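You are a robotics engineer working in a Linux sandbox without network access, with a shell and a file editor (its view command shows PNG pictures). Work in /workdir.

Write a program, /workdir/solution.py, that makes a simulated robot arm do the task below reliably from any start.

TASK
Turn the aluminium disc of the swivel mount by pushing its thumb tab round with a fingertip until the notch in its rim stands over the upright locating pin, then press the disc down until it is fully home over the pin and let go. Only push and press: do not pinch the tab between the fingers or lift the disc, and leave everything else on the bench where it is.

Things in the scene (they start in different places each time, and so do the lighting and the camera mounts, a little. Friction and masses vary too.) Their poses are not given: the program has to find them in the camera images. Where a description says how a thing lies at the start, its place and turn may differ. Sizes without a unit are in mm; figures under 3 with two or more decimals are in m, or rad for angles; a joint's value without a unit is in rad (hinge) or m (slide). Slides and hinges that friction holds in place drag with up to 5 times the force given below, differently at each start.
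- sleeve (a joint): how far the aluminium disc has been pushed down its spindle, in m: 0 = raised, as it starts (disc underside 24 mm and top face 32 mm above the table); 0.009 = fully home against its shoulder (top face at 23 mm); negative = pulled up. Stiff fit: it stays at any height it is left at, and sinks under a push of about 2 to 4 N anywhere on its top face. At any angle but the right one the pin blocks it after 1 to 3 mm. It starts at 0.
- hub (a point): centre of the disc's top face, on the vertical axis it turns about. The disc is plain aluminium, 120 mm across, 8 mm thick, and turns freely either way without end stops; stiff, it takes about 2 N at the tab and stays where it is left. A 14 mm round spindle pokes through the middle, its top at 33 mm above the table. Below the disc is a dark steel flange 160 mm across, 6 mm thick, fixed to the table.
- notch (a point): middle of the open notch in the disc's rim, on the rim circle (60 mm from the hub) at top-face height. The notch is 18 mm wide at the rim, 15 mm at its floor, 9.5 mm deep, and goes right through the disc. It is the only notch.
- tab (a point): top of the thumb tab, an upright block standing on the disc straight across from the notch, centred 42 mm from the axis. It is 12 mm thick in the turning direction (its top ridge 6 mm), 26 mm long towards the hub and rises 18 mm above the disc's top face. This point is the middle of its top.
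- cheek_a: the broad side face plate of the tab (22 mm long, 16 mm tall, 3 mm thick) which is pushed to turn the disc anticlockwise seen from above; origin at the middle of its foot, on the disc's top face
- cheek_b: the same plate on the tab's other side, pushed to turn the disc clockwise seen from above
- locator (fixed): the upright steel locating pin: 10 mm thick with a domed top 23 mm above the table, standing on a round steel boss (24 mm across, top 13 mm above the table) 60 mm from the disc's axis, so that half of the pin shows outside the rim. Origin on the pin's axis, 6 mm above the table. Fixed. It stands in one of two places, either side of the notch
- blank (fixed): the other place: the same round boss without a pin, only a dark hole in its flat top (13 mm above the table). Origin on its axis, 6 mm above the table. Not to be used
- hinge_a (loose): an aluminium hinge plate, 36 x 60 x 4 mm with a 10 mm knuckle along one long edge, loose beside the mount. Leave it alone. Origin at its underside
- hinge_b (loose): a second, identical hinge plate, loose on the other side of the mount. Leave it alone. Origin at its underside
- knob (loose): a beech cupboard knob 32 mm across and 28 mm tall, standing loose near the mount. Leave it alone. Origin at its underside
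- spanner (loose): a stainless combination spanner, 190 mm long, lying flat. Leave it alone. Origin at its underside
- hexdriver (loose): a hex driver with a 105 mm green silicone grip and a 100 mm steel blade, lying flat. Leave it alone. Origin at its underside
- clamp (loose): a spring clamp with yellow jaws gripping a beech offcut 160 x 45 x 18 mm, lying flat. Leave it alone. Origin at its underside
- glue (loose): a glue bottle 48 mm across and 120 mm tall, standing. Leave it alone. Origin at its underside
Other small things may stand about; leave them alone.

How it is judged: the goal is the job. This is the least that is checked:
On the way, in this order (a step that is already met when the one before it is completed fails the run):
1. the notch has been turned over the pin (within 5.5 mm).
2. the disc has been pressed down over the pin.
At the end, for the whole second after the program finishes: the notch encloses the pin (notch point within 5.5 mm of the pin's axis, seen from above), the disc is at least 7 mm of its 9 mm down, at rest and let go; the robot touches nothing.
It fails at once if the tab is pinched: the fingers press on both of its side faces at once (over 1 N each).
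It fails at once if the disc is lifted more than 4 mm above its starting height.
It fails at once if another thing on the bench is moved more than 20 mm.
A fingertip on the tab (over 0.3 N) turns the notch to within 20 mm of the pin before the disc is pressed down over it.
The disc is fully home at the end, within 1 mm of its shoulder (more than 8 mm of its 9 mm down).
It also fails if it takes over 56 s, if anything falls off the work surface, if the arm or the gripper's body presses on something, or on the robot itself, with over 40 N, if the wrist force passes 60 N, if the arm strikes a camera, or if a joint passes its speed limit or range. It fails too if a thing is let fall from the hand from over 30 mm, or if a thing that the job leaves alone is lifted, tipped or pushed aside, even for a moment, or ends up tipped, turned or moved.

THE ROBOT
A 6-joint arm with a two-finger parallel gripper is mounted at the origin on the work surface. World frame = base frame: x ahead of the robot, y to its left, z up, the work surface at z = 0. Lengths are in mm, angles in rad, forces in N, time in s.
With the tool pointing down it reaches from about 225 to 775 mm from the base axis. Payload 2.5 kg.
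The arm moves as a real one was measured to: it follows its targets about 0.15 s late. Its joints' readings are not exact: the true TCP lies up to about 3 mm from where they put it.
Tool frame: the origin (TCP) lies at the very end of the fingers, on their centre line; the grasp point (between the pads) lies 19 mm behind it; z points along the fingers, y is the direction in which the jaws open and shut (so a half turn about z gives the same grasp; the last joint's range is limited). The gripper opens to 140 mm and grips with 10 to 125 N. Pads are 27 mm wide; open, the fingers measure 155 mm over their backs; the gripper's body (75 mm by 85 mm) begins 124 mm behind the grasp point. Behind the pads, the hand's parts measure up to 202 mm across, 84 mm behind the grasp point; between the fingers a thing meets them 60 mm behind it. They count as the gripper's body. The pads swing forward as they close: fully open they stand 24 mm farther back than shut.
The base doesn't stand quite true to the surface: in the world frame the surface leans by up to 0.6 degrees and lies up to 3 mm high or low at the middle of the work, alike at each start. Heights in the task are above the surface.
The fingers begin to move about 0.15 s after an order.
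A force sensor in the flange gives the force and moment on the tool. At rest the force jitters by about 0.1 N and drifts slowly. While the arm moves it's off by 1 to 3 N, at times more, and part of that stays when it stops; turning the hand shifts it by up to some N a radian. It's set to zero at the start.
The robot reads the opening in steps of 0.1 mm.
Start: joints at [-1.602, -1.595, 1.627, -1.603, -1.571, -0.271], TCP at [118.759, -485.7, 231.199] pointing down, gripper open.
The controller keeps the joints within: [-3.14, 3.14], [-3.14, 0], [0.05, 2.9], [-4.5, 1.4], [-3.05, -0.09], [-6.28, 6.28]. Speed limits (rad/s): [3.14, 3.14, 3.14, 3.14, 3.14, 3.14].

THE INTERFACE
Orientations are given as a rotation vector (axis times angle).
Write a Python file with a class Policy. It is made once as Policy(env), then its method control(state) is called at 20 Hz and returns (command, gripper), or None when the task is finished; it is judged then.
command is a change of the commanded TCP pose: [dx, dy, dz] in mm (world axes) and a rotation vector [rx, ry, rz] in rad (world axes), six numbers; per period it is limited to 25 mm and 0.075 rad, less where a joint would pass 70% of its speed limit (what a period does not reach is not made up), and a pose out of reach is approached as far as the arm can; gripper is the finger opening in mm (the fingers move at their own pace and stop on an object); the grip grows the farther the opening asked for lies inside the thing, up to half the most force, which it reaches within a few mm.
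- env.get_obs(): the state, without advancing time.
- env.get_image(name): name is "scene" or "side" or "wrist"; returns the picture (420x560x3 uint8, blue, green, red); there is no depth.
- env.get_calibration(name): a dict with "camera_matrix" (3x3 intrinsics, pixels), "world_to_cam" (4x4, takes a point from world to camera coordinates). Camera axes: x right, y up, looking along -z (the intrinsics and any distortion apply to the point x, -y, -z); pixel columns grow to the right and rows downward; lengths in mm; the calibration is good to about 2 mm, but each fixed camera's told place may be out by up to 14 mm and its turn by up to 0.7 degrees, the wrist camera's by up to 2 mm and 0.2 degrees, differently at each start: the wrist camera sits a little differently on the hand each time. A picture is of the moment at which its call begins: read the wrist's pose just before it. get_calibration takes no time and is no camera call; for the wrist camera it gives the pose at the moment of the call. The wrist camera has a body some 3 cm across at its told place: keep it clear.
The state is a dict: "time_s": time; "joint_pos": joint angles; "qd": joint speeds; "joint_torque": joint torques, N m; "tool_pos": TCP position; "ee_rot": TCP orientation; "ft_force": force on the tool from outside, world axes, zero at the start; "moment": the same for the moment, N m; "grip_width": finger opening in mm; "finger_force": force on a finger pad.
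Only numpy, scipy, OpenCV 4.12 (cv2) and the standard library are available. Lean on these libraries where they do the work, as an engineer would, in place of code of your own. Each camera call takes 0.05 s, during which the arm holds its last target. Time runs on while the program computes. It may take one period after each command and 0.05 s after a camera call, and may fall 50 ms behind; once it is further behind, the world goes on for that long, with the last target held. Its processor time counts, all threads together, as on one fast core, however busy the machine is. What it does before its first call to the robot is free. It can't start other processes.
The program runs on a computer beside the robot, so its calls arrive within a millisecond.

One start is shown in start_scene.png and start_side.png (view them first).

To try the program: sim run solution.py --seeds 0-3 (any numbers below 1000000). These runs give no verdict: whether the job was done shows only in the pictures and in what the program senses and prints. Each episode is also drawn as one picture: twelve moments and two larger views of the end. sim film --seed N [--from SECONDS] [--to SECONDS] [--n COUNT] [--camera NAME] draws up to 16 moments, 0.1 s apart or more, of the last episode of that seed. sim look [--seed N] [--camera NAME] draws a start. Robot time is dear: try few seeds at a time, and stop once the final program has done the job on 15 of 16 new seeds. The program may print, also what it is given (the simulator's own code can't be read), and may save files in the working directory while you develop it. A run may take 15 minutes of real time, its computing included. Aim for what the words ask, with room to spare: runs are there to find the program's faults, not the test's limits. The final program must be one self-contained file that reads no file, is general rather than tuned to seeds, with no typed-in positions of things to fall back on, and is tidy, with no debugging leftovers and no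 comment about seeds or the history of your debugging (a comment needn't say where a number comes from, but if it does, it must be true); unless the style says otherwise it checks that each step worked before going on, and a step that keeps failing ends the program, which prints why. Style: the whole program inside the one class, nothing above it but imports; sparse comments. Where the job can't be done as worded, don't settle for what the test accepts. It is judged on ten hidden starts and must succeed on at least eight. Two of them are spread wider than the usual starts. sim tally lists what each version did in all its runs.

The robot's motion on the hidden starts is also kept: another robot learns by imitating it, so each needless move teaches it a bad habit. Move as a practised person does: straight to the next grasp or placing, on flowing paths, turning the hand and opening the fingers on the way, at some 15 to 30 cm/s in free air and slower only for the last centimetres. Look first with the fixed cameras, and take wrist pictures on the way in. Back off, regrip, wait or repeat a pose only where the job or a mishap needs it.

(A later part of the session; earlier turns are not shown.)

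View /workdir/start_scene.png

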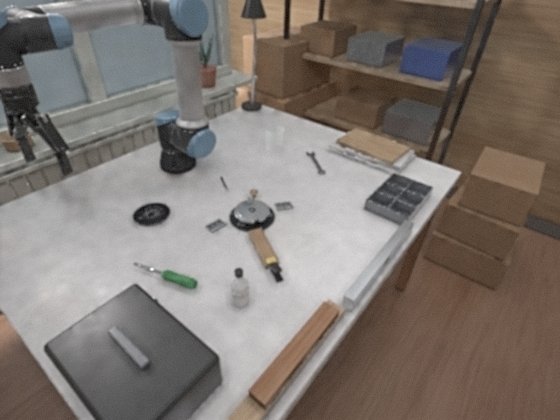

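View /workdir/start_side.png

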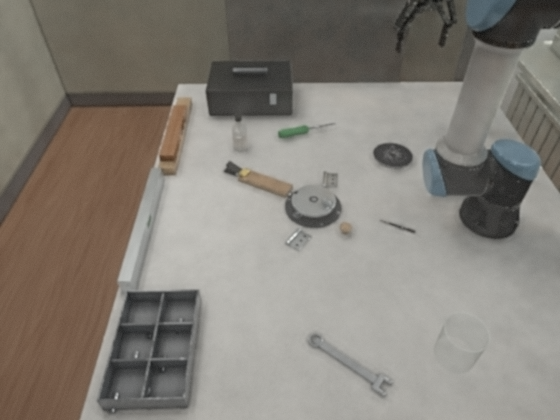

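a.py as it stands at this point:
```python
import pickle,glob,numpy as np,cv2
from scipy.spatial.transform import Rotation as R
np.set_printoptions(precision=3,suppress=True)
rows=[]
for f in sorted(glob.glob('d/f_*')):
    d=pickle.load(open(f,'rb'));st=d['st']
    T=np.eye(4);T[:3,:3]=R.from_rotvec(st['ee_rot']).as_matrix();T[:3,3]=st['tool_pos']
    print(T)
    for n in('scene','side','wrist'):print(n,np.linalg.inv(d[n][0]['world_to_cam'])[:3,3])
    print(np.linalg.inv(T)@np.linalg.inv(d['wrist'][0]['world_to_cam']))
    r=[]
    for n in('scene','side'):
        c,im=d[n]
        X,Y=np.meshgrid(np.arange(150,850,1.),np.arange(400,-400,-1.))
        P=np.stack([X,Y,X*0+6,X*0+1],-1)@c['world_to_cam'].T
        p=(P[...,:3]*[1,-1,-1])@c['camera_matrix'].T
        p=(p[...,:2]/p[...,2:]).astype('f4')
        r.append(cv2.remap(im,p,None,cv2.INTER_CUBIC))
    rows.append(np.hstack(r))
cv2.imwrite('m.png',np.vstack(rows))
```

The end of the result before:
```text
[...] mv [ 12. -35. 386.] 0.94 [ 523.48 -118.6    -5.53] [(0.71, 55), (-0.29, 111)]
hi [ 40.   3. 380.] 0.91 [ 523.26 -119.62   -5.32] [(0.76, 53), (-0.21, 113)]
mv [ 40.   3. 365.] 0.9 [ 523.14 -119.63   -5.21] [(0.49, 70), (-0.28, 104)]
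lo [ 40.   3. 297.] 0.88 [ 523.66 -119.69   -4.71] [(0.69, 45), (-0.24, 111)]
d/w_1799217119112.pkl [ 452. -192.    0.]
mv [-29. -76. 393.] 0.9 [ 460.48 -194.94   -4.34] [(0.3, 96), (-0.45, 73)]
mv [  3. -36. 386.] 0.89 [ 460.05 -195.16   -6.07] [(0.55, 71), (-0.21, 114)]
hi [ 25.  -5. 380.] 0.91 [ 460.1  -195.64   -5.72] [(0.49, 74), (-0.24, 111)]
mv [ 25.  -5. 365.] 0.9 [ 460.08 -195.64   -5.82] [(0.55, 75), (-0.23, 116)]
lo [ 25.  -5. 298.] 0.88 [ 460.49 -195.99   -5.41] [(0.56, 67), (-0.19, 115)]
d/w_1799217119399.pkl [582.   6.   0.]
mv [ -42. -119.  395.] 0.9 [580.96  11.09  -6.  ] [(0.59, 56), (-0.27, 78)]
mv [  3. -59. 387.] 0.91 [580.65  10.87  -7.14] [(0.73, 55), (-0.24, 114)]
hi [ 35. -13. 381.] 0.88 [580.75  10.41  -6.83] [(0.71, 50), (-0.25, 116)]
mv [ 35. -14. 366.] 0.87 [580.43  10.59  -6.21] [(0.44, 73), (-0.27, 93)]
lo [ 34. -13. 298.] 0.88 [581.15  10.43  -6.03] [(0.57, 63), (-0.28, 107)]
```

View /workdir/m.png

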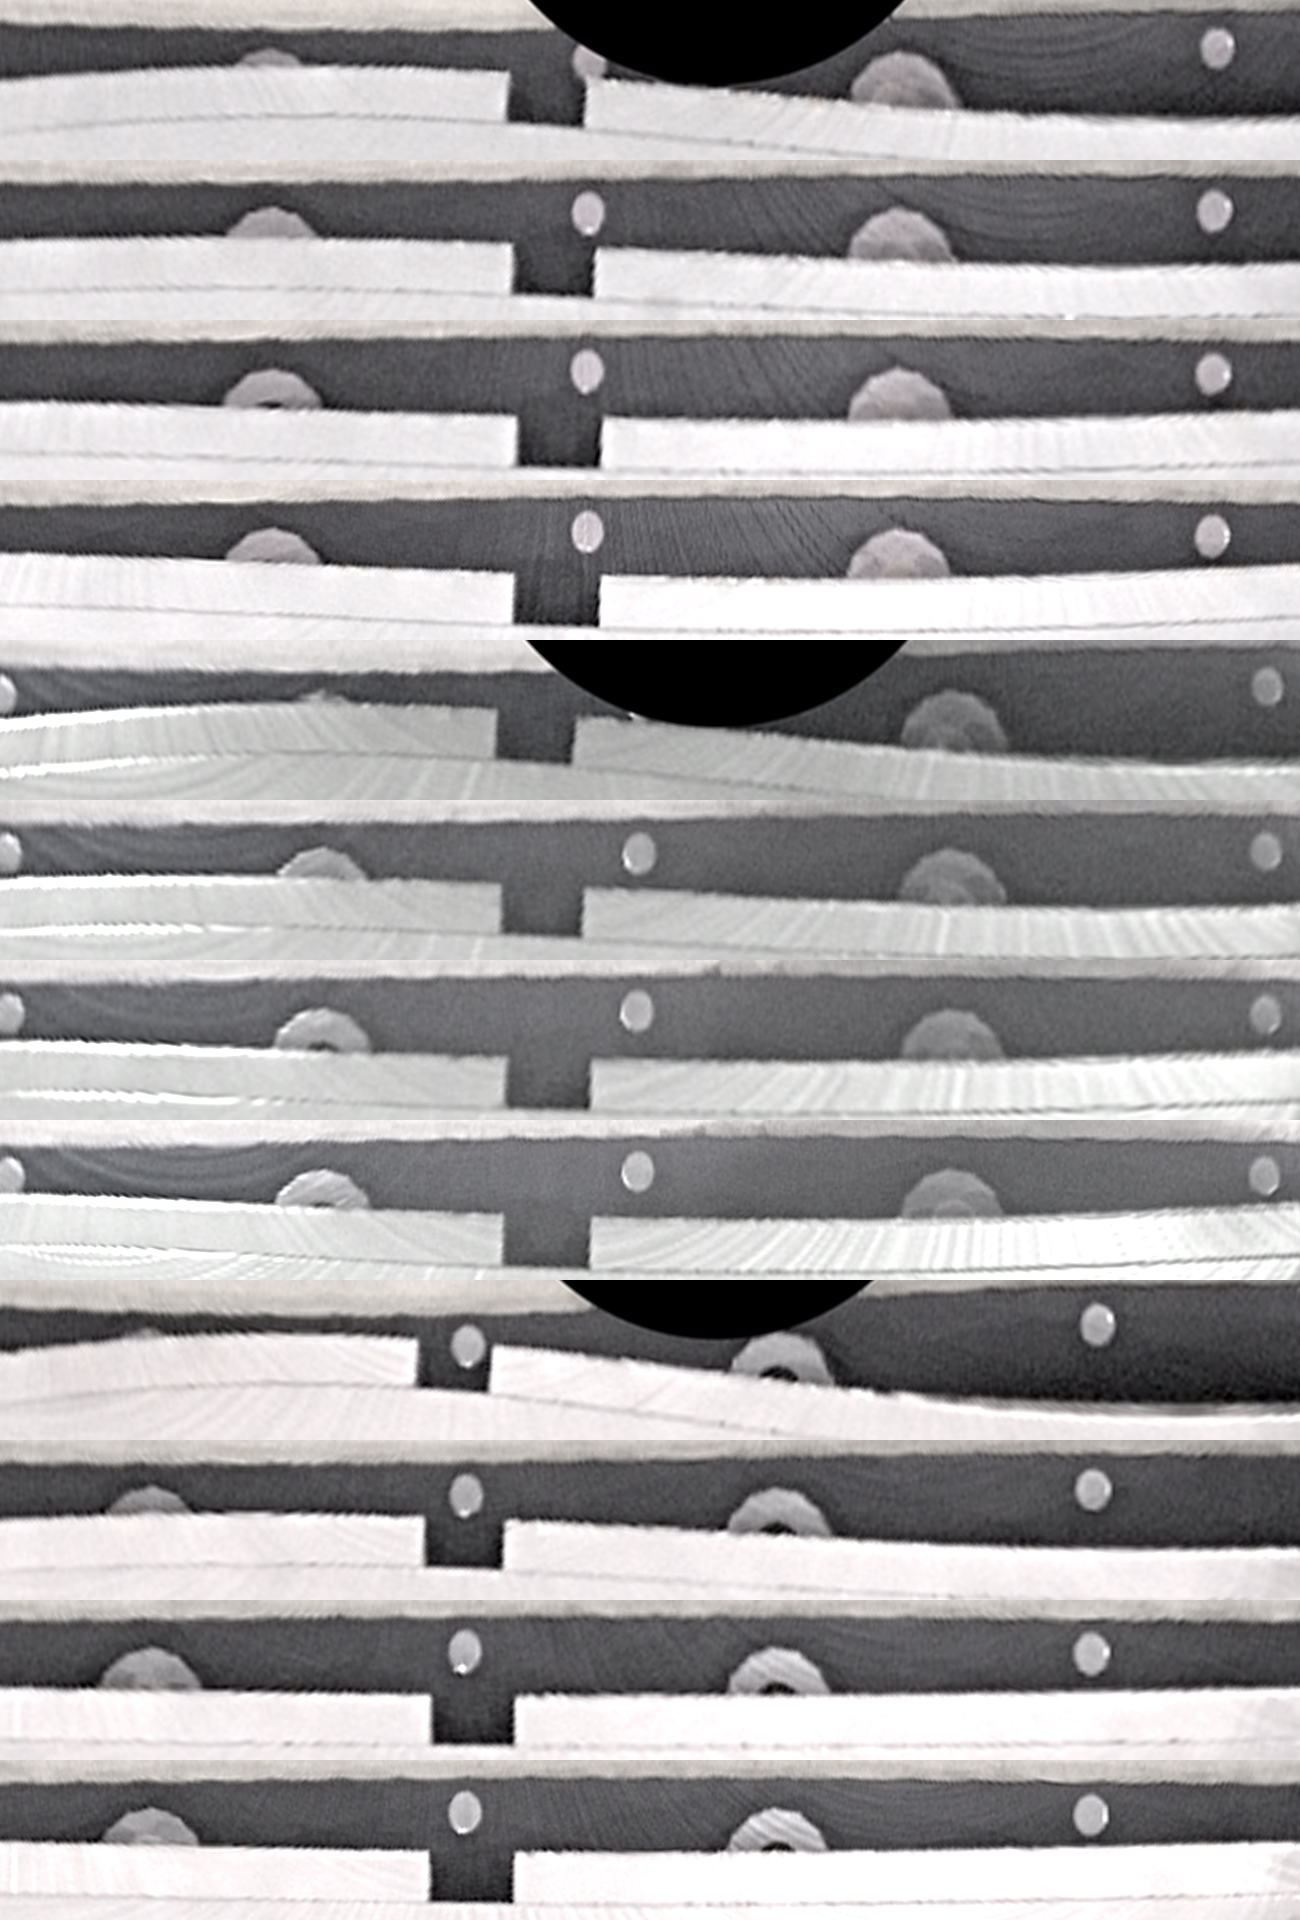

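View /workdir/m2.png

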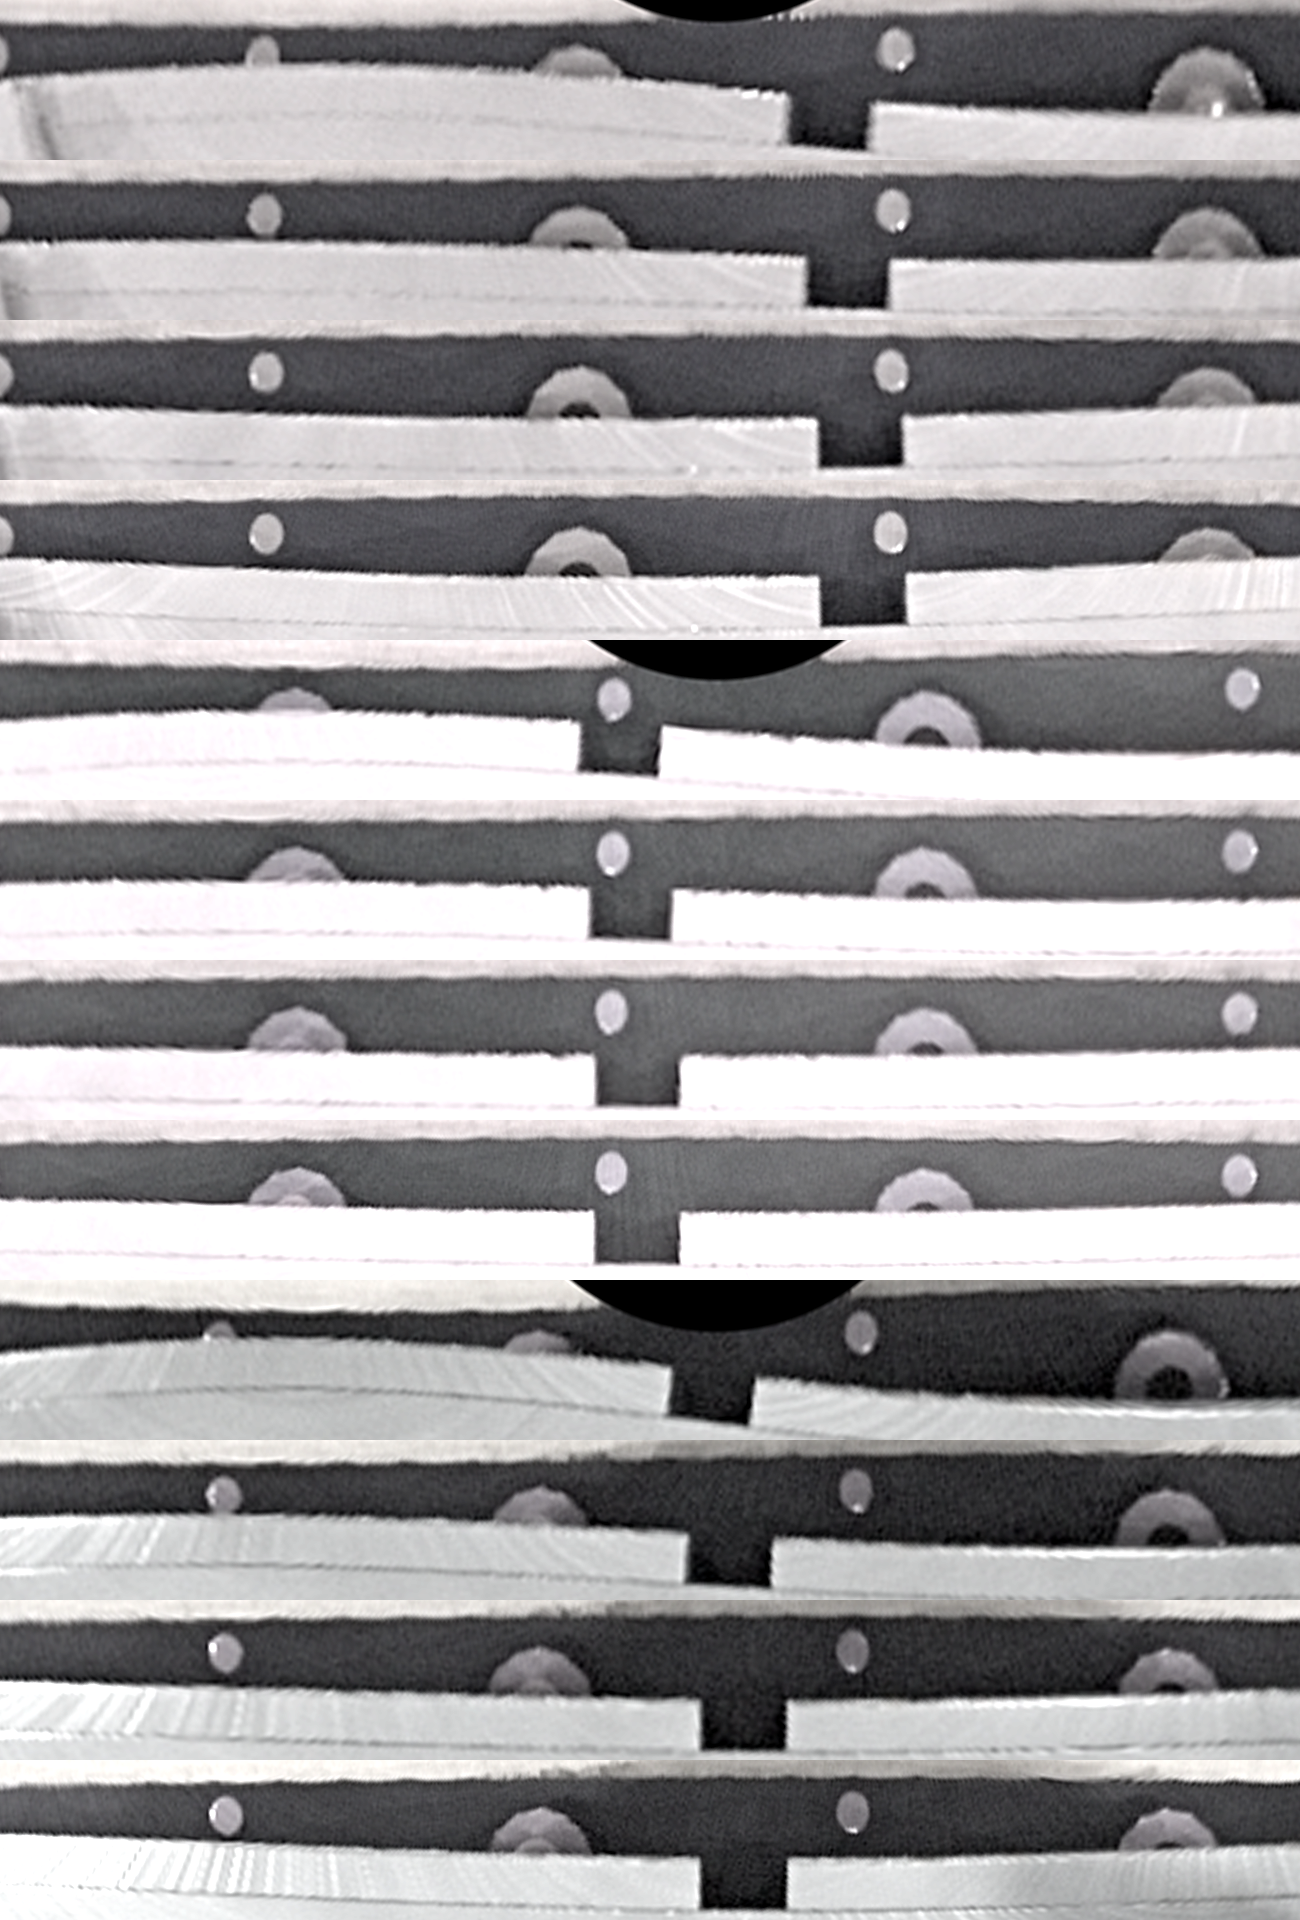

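```bash
cd /workdir; cat > fn.py <<'E'
import pickle,glob,numpy as np,cv2,fx,wv
from scipy.ndimage import gaussian_filter1d as G
d=pickle.load(open(sorted(glob.glob('d/f_*'))[0],'rb'))
A=np.radians(np.arange(0,360,1.))
ims=[]
for s in range(36):
    V=[(d[n][0],cv2.imread(f'L/{s}_{n}.png')) for n in('scene','side')]
    r=fx.find(V)[0];tot=0;o=[];vs=[]
    for (cal,im),p in zip(V,r):
        g=np.log(cv2.cvtColor(im,cv2.COLOR_BGR2GRAY).astype('f4')+10)
        k=np.arange(-34,34.1,1);X,Y=np.meshgrid(p[0]+k,p[1]+k)
        t=wv.samp(cal,g,np.dstack([X,Y,X*0+32]))
        rr=np.hypot(*np.meshgrid(np.arange(-20,21),np.arange(-20,21)))
        m=cv2.matchTemplate(t,np.where((rr>7)&(rr<12.5),0,1).astype('f4'),cv2.TM_CCOEFF_NORMED);_,v,_,(j,i)=cv2.minMaxLoc(m)
        c=np.array([X[i+20,j+20],Y[i+20,j+20],0])
        P=wv.samp(cal,g,wv.polar(c,32,A,np.array([42,45,53,55,57.])))
        rim=G(P[:,2:].mean(1),3,mode='wrap');inn=G(P[:,:2].mean(1),3,mode='wrap')
        sc=np.minimum(np.minimum(np.roll(rim,17),np.roll(rim,-17)),inn)-rim
        tot=tot+np.maximum(sc,0);o+=[(round(v,2),int((sc.argmax()+180)%360-180),round(float(sc.max()),2))]
        k=np.arange(-80,80.1,1);X,Y=np.meshgrid(c[0]+k,c[1]-k);vs.append(cv2.remap(im,fx.project(cal,np.dstack([X,Y,X*0+32])),None,cv2.INTER_CUBIC))
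    a=tot.argmax();print(s,o,(a+180)%360-180,tot.max().round(2),np.roll(tot,-a)[25:-25].max().round(2))
    for v in vs: cv2.circle(v,(int(80+72*np.cos(A[a])),int(80-72*np.sin(A[a]))),3,(0,0,255),-1)
    ims.append(np.hstack(vs))
cv2.imwrite('m.png',np.vstack([np.hstack(ims[i:i+4]) for i in range(0,36,4)]))
E
python3 fn.py
```

View /workdir/m.png

```text
0 [(0.61, 35, 0.18), (0.83, 37, 1.03)] 37 1.18 0.06
1 [(0.68, 19, 0.38), (0.78, 24, 0.55)] 22 0.81 0.07
2 [(0.69, -41, 0.23), (0.74, -10, 0.16)] -41 0.23 0.16
3 [(0.72, 17, 0.53), (0.69, 18, 0.65)] 18 1.17 0.1
4 [(0.7, 2, 0.53), (0.74, 7, 0.47)] 4 0.92 0.09
5 [(0.54, -18, 0.22), (0.76, -15, 0.95)] -15 1.13 0.05
6 [(0.68, 25, 0.37), (0.77, 24, 0.9)] 24 1.26 0.03
7 [(0.61, -9, 0.12), (0.83, -9, 0.55)] -9 0.67 0.04
8 [(0.6, -11, 0.17), (0.83, -9, 0.63)] -9 0.79 0.06
9 [(0.75, 11, 0.61), (0.77, 12, 0.55)] 11 1.16 0.04
10 [(0.66, 2, 0.22), (0.76, 1, 0.33)] 1 0.55 0.08
11 [(0.68, -53, 0.11), (0.83, -46, 0.27)] -48 0.33 0.03
12 [(0.0, -85, 0.32), (0.77, -25, 1.16)] -25 1.16 0.32
13 [(0.68, -10, 0.31), (0.79, -9, 1.08)] -9 1.38 0.09
14 [(0.53, 38, 0.24), (0.75, 41, 0.99)] 41 1.21 0.12
15 [(0.55, 0, 0.37), (0.85, 1, 1.26)] 1 1.62 0.09
16 [(0.17, 135, 0.17), (0.82, -2, 1.01)] -2 1.01 0.17
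17 [(0.65, 16, 0.43), (0.75, 18, 0.58)] 17 0.98 0.04
18 [(0.69, -17, 0.26), (0.79, -15, 0.46)] -15 0.71 0.07
19 [(0.59, -51, 0.47), (0.77, -49, 0.18)] -50 0.64 0.05
20 [(0.73, 0, 0.25), (0.81, 1, 0.62)] 1 0.87 0.06
21 [(0.61, -32, 0.19), (0.79, -30, 0.38)] -30 0.57 0.1
22 [(0.66, -12, 0.24), (0.77, -8, 0.42)] -9 0.63 0.03
23 [(0.61, -47, 0.39), (0.77, -41, 0.28)] -45 0.6 0.03
24 [(0.69, -45, 0.24), (0.8, -39, 0.17)] -42 0.37 0.05
25 [(0.53, -8, 0.03), (0.75, 0, 0.48)] 0 0.48 0.04
26 [(0.68, 8, 0.48), (0.7, 9, 0.69)] 9 1.16 0.08
27 [(0.73, 21, 0.46), (0.85, 25, 0.67)] 23 1.07 0.02
28 [(0.62, -11, 0.09), (0.85, -19, 0.8)] -18 0.82 0.09
29 [(0.63, -4, 0.31), (0.83, 0, 0.59)] -2 0.85 0.09
30 [(0.44, 27, 0.23), (0.84, 32, 0.88)] 31 1.03 0.09
31 [(0.74, -15, 0.38), (0.74, -12, 0.43)] -13 0.78 0.12
32 [(0.63, 5, 0.31), (0.75, 6, 0.68)] 6 0.99 0.12
33 [(0.62, -36, 0.2), (0.82, -35, 0.46)] -35 0.66 0.13
34 [(0.58, -2, 0.24), (0.8, 3, 0.73)] 2 0.92 0.02
35 [(0.63, 37, 0.48), (0.76, 38, 0.88)] 38 1.35 0.09
```

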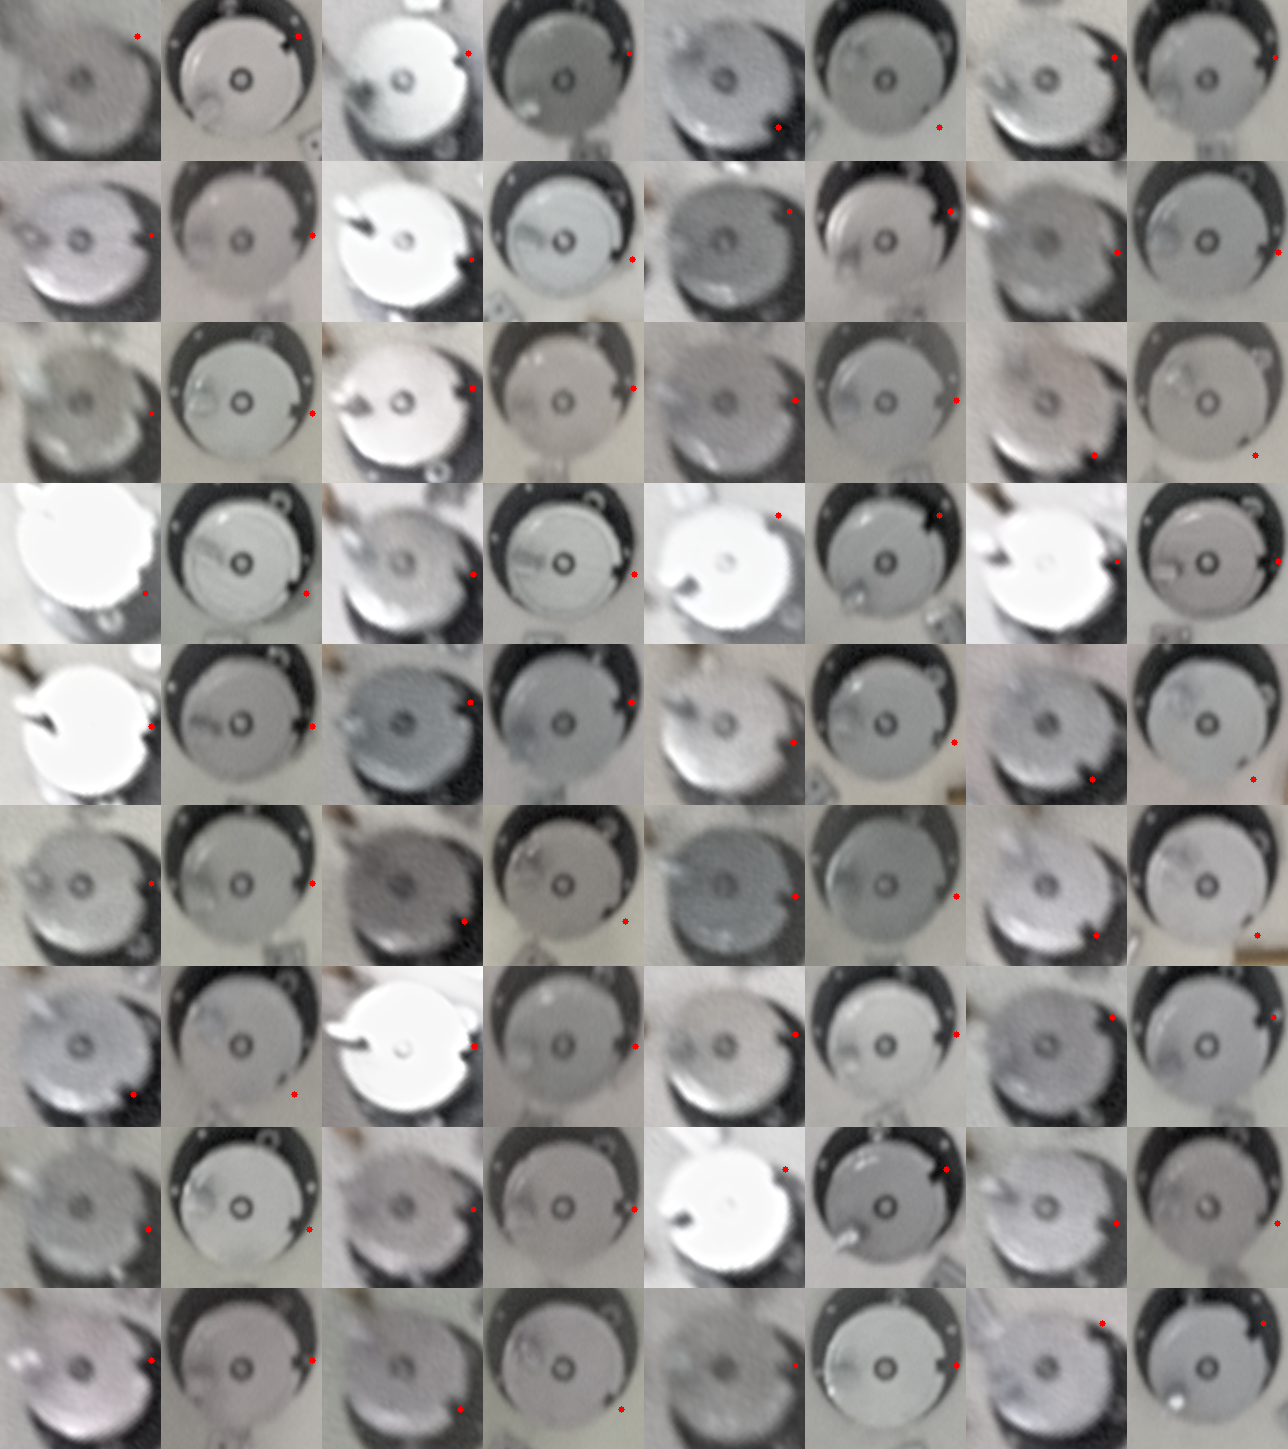

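```bash
cd /workdir; cat > solution.py <<'E'
import cv2
import numpy as np
from scipy.ndimage import gaussian_filter1d
from scipy.optimize import least_squares
from scipy.spatial.transform import Rotation


class Policy:
    """Turns the swivel disc by its tab with the shut fingers, then presses it home.

    Poses are (x, y, z, heading); the heading is that of the wrist camera's side of the
    hand, which is kept facing the notch. A side is +1 for anticlockwise, -1 for clockwise.
    """

    DT = 0.05
    DISC_R, DISC_Z, TRAVEL = 60.0, 32.0, 9.0
    FLANGE_R, FLANGE_Z = 80.0, 6.0
    BOSS_R, BOSS_Z = 12.0, 13.0
    NOTCH_HALF = 0.15
    TAB_R = 42.0
    TOUCH = 6.0 + 7.5  # from the tab's middle to the TCP when a finger's back lies on it
    LEAD_IN = 0.2
    VIEW_Z, CLEAR_Z, PUSH_Z = 150.0, 66.0, 39.0
    SCALE = np.array([1.0, 1.0, 1.0, 200.0])  # weighs a turn of the hand against mm
    ANGLES = np.radians(np.arange(0.0, 360.0, 0.5))

    def __init__(self, env):
        cv2.setNumThreads(1)
        self.env = env
        self.state = None
        self.hub = None  # the disc's axis at table height
        self.notch = None
        self.sink = 0.0
        self.bosses = {}
        self.boss_votes = np.zeros(len(self.ANGLES))
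        self.holes = {1: np.zeros(2), -1: np.zeros(2)}
        self.looked = -np.inf
        self.steps = self.job()

    def control(self, state):
        self.state = state
        try:
            return next(self.steps, None)
        except RuntimeError as why:
            print("Stopped:", why)
            return None

    # ---- the job ----

    def job(self):
        self.survey()
        self.sent = self.pose()
        self.target = self.sent.copy()
        self.velocity = np.zeros(4)
        self.clock = self.env.get_obs()["time_s"] - self.DT
        side = yield from self.approach()
        pin_side = side
        yield from self.lower_beside_tab(side)
        angle = yield from self.turn(side, pin_side)
        yield from self.press(side, angle)
        yield from self.lift(100.0)
        self.look()

    def approach(self):
        """Flies in, looking on the way; returns the side on which the pin stands."""
        start = self.sent[3]
        self.notch = start + self.wrap(self.notch - start - 1.0) + 1.0
        while True:
            goal = self.beside_tab(self.notch, 0, self.VIEW_Z)
            # A heading that trails swings the camera over the nearer boss.
            goal[3] -= np.clip(self.notch - start, -0.5, 0.5)
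            left = self.distance(goal)
            if left < 110 and self.due(0.2) and self.look() and self.pin_side():
                return self.pin_side()
            if left < 2:
                break
            yield self.steer(goal, 290)
        raise RuntimeError("cannot tell the pin from the blank")

    def lower_beside_tab(self, side):
        while True:
            if self.target[2] > self.hub[2] + self.CLEAR_Z and self.due(0.25):
                self.look()
            goal = self.beside_tab(self.notch - side * self.LEAD_IN, side, self.PUSH_Z)
            off = (goal - self.target) * [1, 1, 0, 30]
            if np.linalg.norm(off) > 3:
                goal[2] = self.hub[2] + self.CLEAR_Z - 10
            elif self.target[2] - goal[2] < 3:
                return
            yield self.steer(goal, 200, sideways=2.5)

    def turn(self, side, pin_side):
        angle, rate, slip = self.target[3], 0.0, 0.0
        first = self.notch
        while True:
            if self.due(0.3) and self.look() and side * (self.notch - first) > 0.1 and abs(self.notch - self.bosses[pin_side]) > 0.36:
                slip = self.heading_seen - self.notch
            left = self.bosses[pin_side] + slip - angle
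            if side * left < 0.002 and abs(self.pose()[3] - angle) < 0.004:
                self.look()
                return angle
            before = self.beside_tab(angle, side, self.PUSH_Z)
            for _ in range(self.periods()):
                rate = min(rate + 3.0 * self.DT, 0.8, self.brake(max(side * (self.bosses[pin_side] + slip - angle), 0), 2.0))
                angle += side * rate * self.DT
            goal = self.beside_tab(angle, side, self.PUSH_Z)
            self.target += goal - before
            yield self.steer(goal, 30)

    def press(self, side, angle):
        goal = self.beside_tab(angle - side * 0.09, side, self.DISC_Z - 20)
        goal[2] = self.target[2]
        while self.distance(goal) > 0.3:
            yield self.steer(goal, 30)
        for _ in range(6):
            yield self.steer(goal, 30)
        zero = self.state["ft_force"][2]
        goal[2] -= 26
        while self.state["ft_force"][2] - zero < 25 and self.distance(goal) > 0.3:
            yield self.steer(goal, 6)
        goal = self.target.copy()
        for _ in range(8):
            yield self.steer(goal, 6)

    def lift(self, height):
        goal = self.target.copy()
        goal[2] = self.hub[2] + height
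        while abs(self.pose()[2] - goal[2]) > 2:
            yield self.steer(goal, 200)

    # ---- motion ----

    @staticmethod
    def wrap(angle):
        return (angle + np.pi) % (2 * np.pi) - np.pi

    @staticmethod
    def brake(distance, decel, ease=0.12):
        return np.sqrt(2 * decel * distance + (decel * ease) ** 2) - decel * ease

    def pose(self):
        x_axis = Rotation.from_rotvec(self.state["ee_rot"]).as_matrix()[:, 0]
        heading = np.arctan2(x_axis[1], x_axis[0])
        if hasattr(self, "sent"):
            heading = self.sent[3] + self.wrap(heading - self.sent[3])
        return np.append(self.state["tool_pos"], heading)

    def beside_tab(self, angle, side, height):
        """The pose whose finger lies on the tab when the notch is at this angle."""
        c, s = np.cos(angle), np.sin(angle)
        along, across = -self.TAB_R, side * self.TOUCH
        return np.append(self.hub + [c * along - s * across, s * along + c * across, height], angle)

    def distance(self, goal):
        return np.linalg.norm((goal - self.target) * self.SCALE)

    def periods(self):
        return int(np.clip(round((self.state["time_s"] - self.clock) / self.DT), 1, 2))

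    def steer(self, goal, speed, sideways=1.0, accel=600.0):
        """One command towards the goal; sideways > 1 curves the path to arrive upright."""
        for _ in range(self.periods()):
            error = (goal - self.target) * self.SCALE
            left = np.linalg.norm(error)
            aim = error * [sideways, sideways, 1, sideways]
            wanted = aim / (np.linalg.norm(aim) + 1e-9) * min(speed, self.brake(left, accel))
            change = wanted - self.velocity
            self.velocity += change * min(1, 1.5 * accel * self.DT / (np.linalg.norm(change) + 1e-9))
            self.target += self.velocity / self.SCALE * self.DT
        self.clock = self.state["time_s"]
        step = self.target - self.sent
        step /= max(1, np.linalg.norm(step[:3]) / 24.5, abs(step[3]) / 0.074)
        self.sent += step
        return np.array([*step[:3], 0, 0, step[3]]), 0.0

    # ---- pictures ----

    class View:
        """A picture that is read at world points."""

        def __init__(self, calibration, image):
            to_cam = np.asarray(calibration["world_to_cam"])
            self.matrix = calibration["camera_matrix"] @ np.diag([1, -1, -1]) @ to_cam[:3]
            self.eye = np.linalg.inv(to_cam)[:3, 3]
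            self.grey = cv2.cvtColor(image, cv2.COLOR_BGR2GRAY).astype(np.float32)
            self.log = np.log(self.grey + 10)

        def read(self, xy, z, image=None):
            """Log brightness at points x + iy of height z; NaN outside the picture."""
            u, v, w = (m[0] * xy.real + m[1] * xy.imag + (m[2] * z + m[3]) for m in self.matrix)
            return cv2.remap(self.log if image is None else image, np.float32(u / w), np.float32(v / w),
                             cv2.INTER_LINEAR, borderValue=np.nan)

        def carry(self, xy, z, to_z):
            """Where the sight lines through these points cross another height."""
            eye = complex(*self.eye[:2])
            return eye + (xy - eye) * (self.eye[2] - to_z) / (self.eye[2] - z)

    def take(self, camera):
        self.state = self.env.get_obs()
        self.heading_seen = self.pose()[3]
        view = self.View(self.env.get_calibration(camera), self.env.get_image(camera))
        self.state = self.env.get_obs()
        return view

    def due(self, interval):
        return self.state["time_s"] - self.looked > interval - 0.01

    def survey(self):
        """Rough hub and notch from the two fixed cameras."""
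        views = [self.take("scene"), self.take("side")]
        cell = 5.0
        grid = np.arange(120, 860, cell) + 1j * np.arange(-520, 520, cell)[:, None]
        scores = [self.mount_score(view, grid, cell) for view in views]
        both = sum(cv2.dilate(s, np.ones((9, 9))) + 0.2 * s for s in scores) / 2.4
        if both.max() < 0.55:
            raise RuntimeError("the swivel mount is not to be seen")
        near = abs(grid - grid.flat[both.argmax()]) < 45
        centres, weights, votes = [], [], 0
        for view, score in zip(views, scores):
            centre = grid[near][score[near].argmax()]
            spindle, match = self.find_spindle(view, centre, self.DISC_Z, 14)
            centres.append(spindle if match > 0.4 else centre)
            weights.append(max(match, 0.2) ** 2)
            votes += weights[-1] * np.maximum(self.notch_score(view, centres[-1], self.DISC_Z, 0.3, 6), 0)
        centre = np.average(centres, weights=weights)
        self.hub = np.array([centre.real, centre.imag, 0.0])
        self.notch = self.ANGLES[votes.argmax()]

    def mount_score(self, view, grid, cell):
        """How well each place shows a dark flange between lighter table and lighter disc."""
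        facing = np.angle(complex(*view.eye[:2]) - grid.mean())
        parts = []
        for z, dark, light, span in ((self.FLANGE_Z, 73, 88, 1.7), (self.DISC_Z, 69, 52, 1.2)):
            top = view.read(grid, z)
            ways = np.exp(1j * (facing + np.linspace(-span, span, 16))) / cell

            def shifted(by):
                return np.roll(top, (-round(by.imag), -round(by.real)), (0, 1))

            steps = [np.clip((shifted(light * w) - shifted(dark * w)) / 0.3, -1, 1) for w in ways]
            parts.append(np.nan_to_num(np.mean(steps, axis=0)))
        return 0.5 * np.minimum(*parts) + 0.25 * sum(parts)

    def find_spindle(self, view, centre, z, reach):
        """Matches the dark collar round the spindle."""
        span = np.arange(-reach - 20, reach + 21)
        patch = view.read(centre + span + 1j * span[:, None], z)
        if np.isnan(patch).all():
            return centre, 0.0
        patch = np.nan_to_num(patch - np.nanmedian(patch))
        r = np.hypot(*np.mgrid[-20:21, -20:21])
        match = cv2.matchTemplate(patch, np.float32((r < 7) | (r > 12.5)), cv2.TM_CCOEFF_NORMED)
        _, best, _, (col, row) = cv2.minMaxLoc(match)
        return centre + complex(col - reach, row - reach), best

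    def notch_score(self, view, centre, z, flank, blur):
        """How much darker the rim is at each angle than the disc on three sides of it."""
        rings = view.read(centre + np.outer(np.exp(1j * self.ANGLES), [43, 46, 53, 55, 57]), z)
        inner, rim = (gaussian_filter1d(part.mean(axis=1), blur, mode="wrap") for part in (rings[:, :2], rings[:, 2:]))
        shift = round(flank / self.ANGLES[1])
        return np.nan_to_num(np.min([np.roll(rim, shift), np.roll(rim, -shift), inner], axis=0) - rim)

    def look(self):
        """Updates hub, notch and bosses from a wrist picture; False if the disc is not seen."""
        view = self.take("wrist")
        self.looked = self.state["time_s"]
        return self.digest(view)

    def digest(self, view):
        fit = self.fit_mount(view)
        if fit is None:
            return False
        centre, top, table = fit
        notch = self.find_notch(view, centre, top)
        self.hub = np.array([centre.real, centre.imag, table])
        self.sink = table + self.DISC_Z - top
        if notch is not None:
            self.notch += self.wrap(notch - self.notch)
            if not self.bosses:
                self.first_notch = self.notch
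        elif not self.bosses:
            return False
        self.find_bosses(view, centre, top, table)
        return notch is not None

    def fit_mount(self, view):
        """Axis, height of the disc's top and height of the table, from the two rims."""
        table = self.hub[2]
        top = table + self.DISC_Z - self.sink
        centre, match = self.find_spindle(view, complex(*self.hub[:2]), top, 40)
        if match < 0.5:
            return None
        linear = (view.grey / 255) ** 2.2
        ways = np.exp(1j * self.ANGLES[::6])
        rims = ((self.DISC_R, -1), (self.FLANGE_R, 1))
        x = np.array([centre.real, centre.imag, top, table + self.FLANGE_Z])
        for reach in (4.5, 2.0):
            edges = []
            for (radius, sign), z in zip(rims, x[2:]):
                points = complex(*x[:2]) + np.outer(ways, radius + np.arange(-reach, reach, 0.15))
                slope = sign * gaussian_filter1d(view.read(points, z, linear), 3, axis=1, order=1)
                at = np.nan_to_num(slope).argmax(axis=1)
                good = np.isfinite(slope).all(axis=1) & (at > 1) & (at < slope.shape[1] - 2)
                edges.append((points[good, at[good]], z))

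            def misses(x):
                return [abs(view.carry(points, z, to_z) - complex(*x[:2])) - radius
                        for (points, z), to_z, (radius, _) in zip(edges, x[2:], rims)]

            if min(len(points) for points, _ in edges) < 50:
                return None
            x = least_squares(lambda x: np.concatenate(misses(x)), x, loss="cauchy", f_scale=0.3, ftol=1e-4).x
        if min((abs(miss) < 0.7).sum() for miss in misses(x)) < 50:
            return None
        return complex(*x[:2]), x[2], x[3] - self.FLANGE_Z

    def find_notch(self, view, centre, z):
        score = self.notch_score(view, centre, z, 0.24, 4)
        if score.max() < 0.15:
            return None
        rough = self.ANGLES[score.argmax()]
        angles = rough + np.arange(-0.3, 0.3, 0.0025)
        rim = view.read(centre + np.outer(np.exp(1j * angles), np.arange(53, 58, 0.5)), z, view.grey).mean(axis=1)
        slope = np.nan_to_num(gaussian_filter1d(rim, 3, order=1))
        first, last = angles[slope.argmin()], angles[slope.argmax()]
        if abs(last - first - 2 * self.NOTCH_HALF) > 0.04:
            return None
        return (first + last) / 2

    def find_bosses(self, view, centre, top, table):
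        """Adds this picture's evidence on where the bosses are and which has the hole."""
        z = table + self.BOSS_Z

        def read(angles, offsets):
            points = centre + np.outer(np.exp(1j * angles), self.DISC_R + offsets)
            clear = abs(view.carry(points, z, top) - centre) > self.DISC_R + 0.9
            clear &= abs(view.carry(points, z, table + self.FLANGE_Z) - centre) < self.FLANGE_R - 1
            return np.where(clear, view.read(points, z), np.nan)

        arc = np.exp(1j * np.linspace(-1.3, 1.3, 27))
        step = read(self.ANGLES, (self.BOSS_R - 1) * arc) - read(self.ANGLES, (self.BOSS_R + 1) * arc)
        self.boss_votes += np.nansum(np.tanh(step / 0.3), axis=1)
        votes = gaussian_filter1d(self.boss_votes, 1.5, mode="wrap")
        spot = np.outer([1, 2, 2.6, 3.2], np.exp(1j * self.ANGLES[::30])).ravel()
        collar = np.outer([7, 8.5, 10], arc).ravel()
        for side in (1, -1):
            angles = self.first_notch + side * np.arange(0.3, 2.3, 0.002)
            angle = angles[np.interp(angles, self.ANGLES, votes, period=2 * np.pi).argmax()]
            if abs(angle - self.bosses.get(side, angle)) > 0.05:
                self.holes[side][:] = 0
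            self.bosses[side] = angle
            middle, ring = read(np.array([angle]), spot), read(np.array([angle]), collar)
            if np.isfinite(middle).any() and np.isfinite(ring).any():
                self.holes[side] += np.nansum(np.nanmedian(ring) - middle), np.isfinite(middle).sum()

    def pin_side(self):
        """The side of the boss without a dark hole, or 0 while that is in doubt."""
        lean = sum(side * (0.25 * count - dark) for side, (dark, count) in self.holes.items())
        return int(np.sign(lean)) if abs(lean) > 4 else 0
E
cat > off.py <<'E'
import pickle,glob,time,numpy as np
from solution import Policy
for f in sorted(glob.glob('d/w_*')):
    L=pickle.load(open(f,'rb'));p=Policy(None)
    it=iter(L[0][2]);p.take=lambda n:Policy.View(*next(it))
    t=time.process_time();p.survey();print(f,p.hub.round(1),np.degrees(p.wrap(p.notch)).round(1),time.process_time()-t)
    for tag,st,cal,im in L[1:]:
        t=time.process_time();old={k:v.copy() for k,v in p.holes.items()};p.boss_votes*=0;v=Policy.View(cal,im);ok=p.digest(v)
        print('  ',tag,ok,(v.eye-p.hub).round(0),p.hub.round(1),'sink %.1f'%p.sink,np.degrees(p.wrap(p.notch)).round(1),[np.degrees(p.wrap(b)).round(1).item() for b in p.bosses.values()],[('%.2f/%d'%((h-old[k])[0]/max((h-old[k])[1],1),(h-old[k])[1])) for k,h in p.holes.items()],p.pin_side(),'%.3f'%(time.process_time()-t))
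E
OMP_NUM_THREADS=1 python3 off.py
```

```text
d/w_1799217089173.pkl [ 593.4 -168.     0. ] 17.0 0.06635707999999996
   mv True [-102. -148.  402.] [ 588.4 -159.7   -3.5] sink -1.2 -165.5 [-50.5, 154.5] ['0.00/0', '0.22/15'] 0 0.041
   mv True [-41. -93. 393.] [ 588.6 -160.2   -4.2] sink -1.5 16.7 [-50.0, 76.0] ['0.20/20', '-3.25/-15'] 0 0.028
   mv True [  4. -50. 385.] [ 588.5 -160.8   -4.8] sink -2.2 16.6 [-50.0, 76.0] ['0.22/12', '0.00/0'] 0 0.029
   hi True [ 37. -18. 379.] [ 588.4 -161.2   -4.6] sink -2.0 16.6 [-50.0, 76.0] ['0.18/9', '0.00/0'] 0 0.028
   mv True [ 37. -18. 364.] [ 588.4 -161.2   -4.7] sink -2.1 16.6 [-50.0, 76.0] ['0.28/8', '0.00/0'] 0 0.024
   lo True [ 36. -17. 296.] [ 588.9 -161.5   -4.2] sink -1.8 16.7 [-50.0, 76.0] ['0.16/4', '0.00/0'] 0 0.028
d/w_1799217090906.pkl [627.2 -82.7   0. ] 19.5 0.047381110999999976
   mv False [-111. -172.  403.] [624.3 -77.2  -4.4] sink -3.4 19.5 [] ['0.00/0', '0.00/0'] 0 0.026
   mv True [ -45. -107.  394.] [624.2 -77.3  -5.6] sink -2.0 18.7 [57.6, -60.0] ['0.00/0', '0.10/47'] -1 0.028
   mv True [  4. -55. 386.] [624.  -78.1  -5.8] sink -2.0 18.7 [66.0, -60.5] ['0.00/0', '0.04/21'] -1 0.027
   hi True [ 39. -16. 380.] [624.  -78.7  -5.7] sink -2.0 18.8 [66.0, -60.5] ['0.00/0', '0.09/6'] -1 0.028
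   mv True [ 40. -16. 365.] [623.9 -78.7  -5.6] sink -1.8 18.7 [66.0, -60.5] ['0.00/0', '0.05/6'] -1 0.024
   lo True [ 39. -16. 297.] [624.3 -78.9  -5.1] sink -1.6 18.8 [66.0, -60.0] ['0.00/0', '0.05/3'] -1 0.029
d/w_1799217091849.pkl [576.1 229.9   0. ] 36.0 0.038206027999999836
   mv False [-101. -264.  399.] [576.1 229.9   0. ] sink 0.0 36.0 [] ['0.00/0', '0.00/0'] 0 0.009
   mv True [ -48. -144.  394.] [581.3 215.5  -5.4] sink -1.6 34.9 [52.0, -25.5] ['0.00/0', '1.19/4'] 0 0.030
   mv True [ -5. -60. 387.] [581.8 214.6  -6.2] sink -2.5 34.9 [100.5, -25.5] ['0.00/0', '0.00/0'] 0 0.029
   hi True [ 25.   1. 380.] [582.1 214.   -6.2] sink -2.7 34.8 [100.5, -25.5] ['0.00/0', '0.00/0'] 0 0.028
   mv True [ 25.   1. 366.] [582.1 214.   -6.2] sink -2.6 34.8 [100.5, -25.5] ['0.00/0', '0.00/0'] 0 0.023
   lo True [ 25.   1. 298.] [582.5 213.9  -5.7] sink -2.1 34.8 [100.5, -25.5] ['0.00/0', '0.00/0'] 0 0.027
d/w_1799217094513.pkl [ 533.3 -103.9    0. ] -39.5 0.03986857799999988
   mv True [ -80. -147.  403.] [ 523.5 -117.    -4.5] sink -2.0 -40.4 [13.5, -111.5] ['0.00/0', '-0.09/96'] -1 0.033
   mv True [-27. -84. 394.] [ 523.7 -117.8   -5.3] sink -2.4 -40.6 [14.5, -111.5] ['0.00/0', '-0.16/62'] -1 0.028
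   mv True [ 12. -35. 386.] [ 523.8 -118.6   -5.7] sink -2.8 -40.9 [14.5, -112.0] ['0.00/0', '0.06/3'] -1 0.026
   hi True [ 40.   3. 379.] [ 523.6 -119.6   -5.2] sink -2.5 -40.6 [14.4, -112.0] ['0.96/12', '0.00/0'] -1 0.027
   mv True [ 40.   3. 365.] [ 523.6 -119.6   -5.7] sink -2.4 -40.4 [14.4, -112.0] ['1.23/9', '0.00/0'] -1 0.026
   lo True [ 39.   3. 297.] [ 523.9 -119.6   -4.9] sink -2.1 -40.6 [14.4, -112.0] ['1.22/5', '0.00/0'] -1 0.030
d/w_1799217119112.pkl [ 451.9 -190.     0. ] 2.5 0.03921150699999987
   mv True [ -71. -128.  404.] [ 460.  -194.1   -5.1] sink -1.5 2.1 [32.5, -55.0] ['0.00/0', '0.91/45'] 1 0.030
   mv True [-28. -76. 394.] [ 460.2 -194.7   -5.7] sink -1.9 2.1 [70.9, -55.0] ['0.00/0', '0.84/20'] 1 0.026
   mv True [  3. -36. 386.] [ 460.2 -195.2   -6.3] sink -2.6 1.9 [70.9, -55.0] ['0.00/0', '0.65/5'] 1 0.029
   hi True [ 25.  -5. 380.] [ 460.3 -195.6   -6.1] sink -2.5 2.1 [70.9, -55.0] ['0.00/0', '0.00/0'] 1 0.027
   mv True [ 25.  -5. 366.] [ 460.3 -195.6   -6.1] sink -2.4 2.1 [70.9, -55.0] ['0.00/0', '0.00/0'] 1 0.024
   lo True [ 25.  -5. 298.] [ 460.8 -195.9   -5.7] sink -2.2 2.1 [70.9, -55.0] ['0.00/0', '0.00/0'] 1 0.027
d/w_1799217119399.pkl [579.7  13.5   0. ] -18.0 0.03967817799999995
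   mv True [-100. -196.  406.] [580.3  11.5  -6.8] sink -3.4 -19.5 [10.5, -103.5] ['0.00/0', '1.43/96'] 1 0.035
   mv True [ -41. -119.  395.] [580.6  11.3  -6.9] sink -1.7 -18.9 [22.0, -103.5] ['0.00/0', '1.24/93'] 1 0.029
   mv True [  3. -58. 387.] [580.7  10.8  -7.1] sink -2.1 -18.9 [22.0, -103.5] ['0.00/0', '1.40/25'] 1 0.027
   hi True [ 34. -13. 381.] [580.9  10.5  -6.9] sink -2.1 -18.9 [22.0, -103.9] ['0.08/3', '0.00/0'] 1 0.026
   mv True [ 35. -14. 367.] [580.8  10.6  -7. ] sink -2.1 -18.8 [22.0, -103.5] ['0.01/3', '0.00/0'] 1 0.025
   lo True [ 34. -13. 299.] [581.3  10.5  -6.4] sink -1.8 -18.9 [22.0, -103.9] ['0.00/0', '0.00/0'] 1 0.028
```

```bash
cd /workdir; python3 - <<'E'
s=open('solution.py').read()
s=s.replace("(0.25 * count - dark)","(0.45 * count - dark)").replace("abs(lean) > 4","abs(lean) > 5")
s=s.replace("""        rough = self.ANGLES[score.argmax()]
""","""        rough = self.ANGLES[score.argmax()]
        cut_off = np.isnan(view.read(centre + self.DISC_R * np.exp(1j * self.ANGLES[None]), z)).any()
        if cut_off and abs(self.wrap(rough - self.notch)) > 0.35:
            return None
""")
open('solution.py','w').write(s)
E
cat > dbg_tail.py <<'E'

import pickle,time as _t
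_P=Policy
class Policy(_P):
    def __init__(s,env):
        super().__init__(env);s.L=[];s.T=[];s.ph=''
    def take(s,cam):
        e=s.env
        class E:
            get_obs=e.get_obs
            def get_calibration(_,n): s._c=e.get_calibration(n);return s._c
            def get_image(_,n): s._i=e.get_image(n);return s._i
        st=e.get_obs();s.env=E();v=super().take(cam);s.env=e
        s.L.append((cam,st,s._c,s._i,s.phase()));return v
    def phase(s):
        import sys
        f=sys._getframe()
        while f:
            if f.f_back and f.f_back.f_code.co_name=='job': return f.f_code.co_name
            f=f.f_back
        return ''
    def look(s,*a,**k):
        r=super().look(*a,**k);D=lambda a:round(float(np.degrees(a)),1)
        s.L[-1]+=(f"t{s.L[-1][1]['time_s']:.2f} {s.phase()[:6]} {r} z{s.L[-1][1]['tool_pos'][2]:.0f} hub{s.hub.round(1)} sink{s.sink:.1f} head{D(s.heading_seen)} notch{D(s.notch)} boss{[D(b) for b in s.bosses.values()]} holes{[(round(float(d/max(n,1)),2),int(n)) for d,n in s.holes.values()]}",)
        return r
    def control(s,st):
        r=super().control(st)
        g=s.steps.gi_yieldfrom
        s.T.append((st,getattr(s,'sent',np.zeros(4)).copy(),g.gi_code.co_name if g else ''))
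        if r is None:
            k=f"/workdir/r/{s.hub[0]:.0f}_{s.hub[1]:.0f}_{int(_t.time())%100000}.pkl";pickle.dump((s.L,s.T),open(k,'wb'));print(k)
            for l in s.L[-1:]:print(l[-1])
        return r
E
cat > go.sh <<'E'
cd /workdir; mkdir -p r; cat solution.py dbg_tail.py > dbg.py; sim run dbg.py --seeds $1
E
cat > show.py <<'E'
import pickle,sys,numpy as np
from scipy.spatial.transform import Rotation as R
np.set_printoptions(precision=1,suppress=True,linewidth=200)
L,T=pickle.load(open(sys.argv[1],'rb'))
for l in L[2:]:print(l[-1])
n=int(sys.argv[2]) if len(sys.argv)>2 else 0
if n:
  for st,q,ph in T[::n]:
    if len(sys.argv)>3 and ph not in sys.argv[3:]:continue
    x=R.from_rotvec(st['ee_rot']).as_matrix()[:,0]
    print('%.2f %s'%(st['time_s'],ph[:6]),'%.2f %.2f %.2f'%tuple(st['tool_pos']),'%.1f'%np.degrees(np.arctan2(x[1],x[0])),'| %.2f %.2f %.2f'%tuple(q[:3]),'%.1f'%np.degrees(q[3]),st['ft_force'],'%.1f %.1f'%(st['grip_width'],st['finger_force']))
E
bash go.sh 0-1
```

```text
seed 0: stopped at 0.00 s: the program stopped with an error, or used up its computing time (0.0 s)
  peaks (forces smoothed over 0.04 s; joint_speed as a share of its limit): {'wrist_N': 0.0, 'joint_speed': 0.0}
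  printed:
    Traceback (most recent call last):
      File "/workdir/dbg.py", line 390, in control
        r=super().control(st)
      File "/workdir/dbg.py", line 43, in control
        return next(self.steps, None)
      File "/workdir/dbg.py", line 51, in job
        self.survey()
        ~~~~~~~~~~~^^
      File "/workdir/dbg.py", line 211, in survey
        views = [self.take("scene"), self.take("side")]
                 ~~~~~~~~~^^^^^^^^^
      File "/workdir/dbg.py", line 376, in take
        st=e.get_obs();s.env=E();v=super().take(cam);s.env=e
                                   ~~~~~~~~~~~~^^^^^
      File "/workdir/dbg.py", line 200, in take
        self.state = self.env.get_obs()
                     ~~~~~~~~~~~~~~~~^^
    TypeError: make.<locals>.<lambda>() takes 0 positional arguments but 1 was given
seed 1: stopped at 0.00 s: the program stopped with an error, or used up its computing time (0.0 s)
  peaks (forces smoothed over 0.04 s; joint_speed as a share of its limit): {'wrist_N': 0.0, 'joint_speed': 0.0}
  printed:
    Traceback (most recent call last):
      File "/workdir/dbg.py", line 390, in control
        r=super().control(st)
      File "/workdir/dbg.py", line 43, in control
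        return next(self.steps, None)
      File "/workdir/dbg.py", line 51, in job
        self.survey()
        ~~~~~~~~~~~^^
      File "/workdir/dbg.py", line 211, in survey
        views = [self.take("scene"), self.take("side")]
                 ~~~~~~~~~^^^^^^^^^
      File "/workdir/dbg.py", line 376, in take
        st=e.get_obs();s.env=E();v=super().take(cam);s.env=e
                                   ~~~~~~~~~~~~^^^^^
      File "/workdir/dbg.py", line 200, in take
        self.state = self.env.get_obs()
                     ~~~~~~~~~~~~~~~~^^
    TypeError: make.<locals>.<lambda>() takes 0 positional arguments but 1 was given
2 run
```

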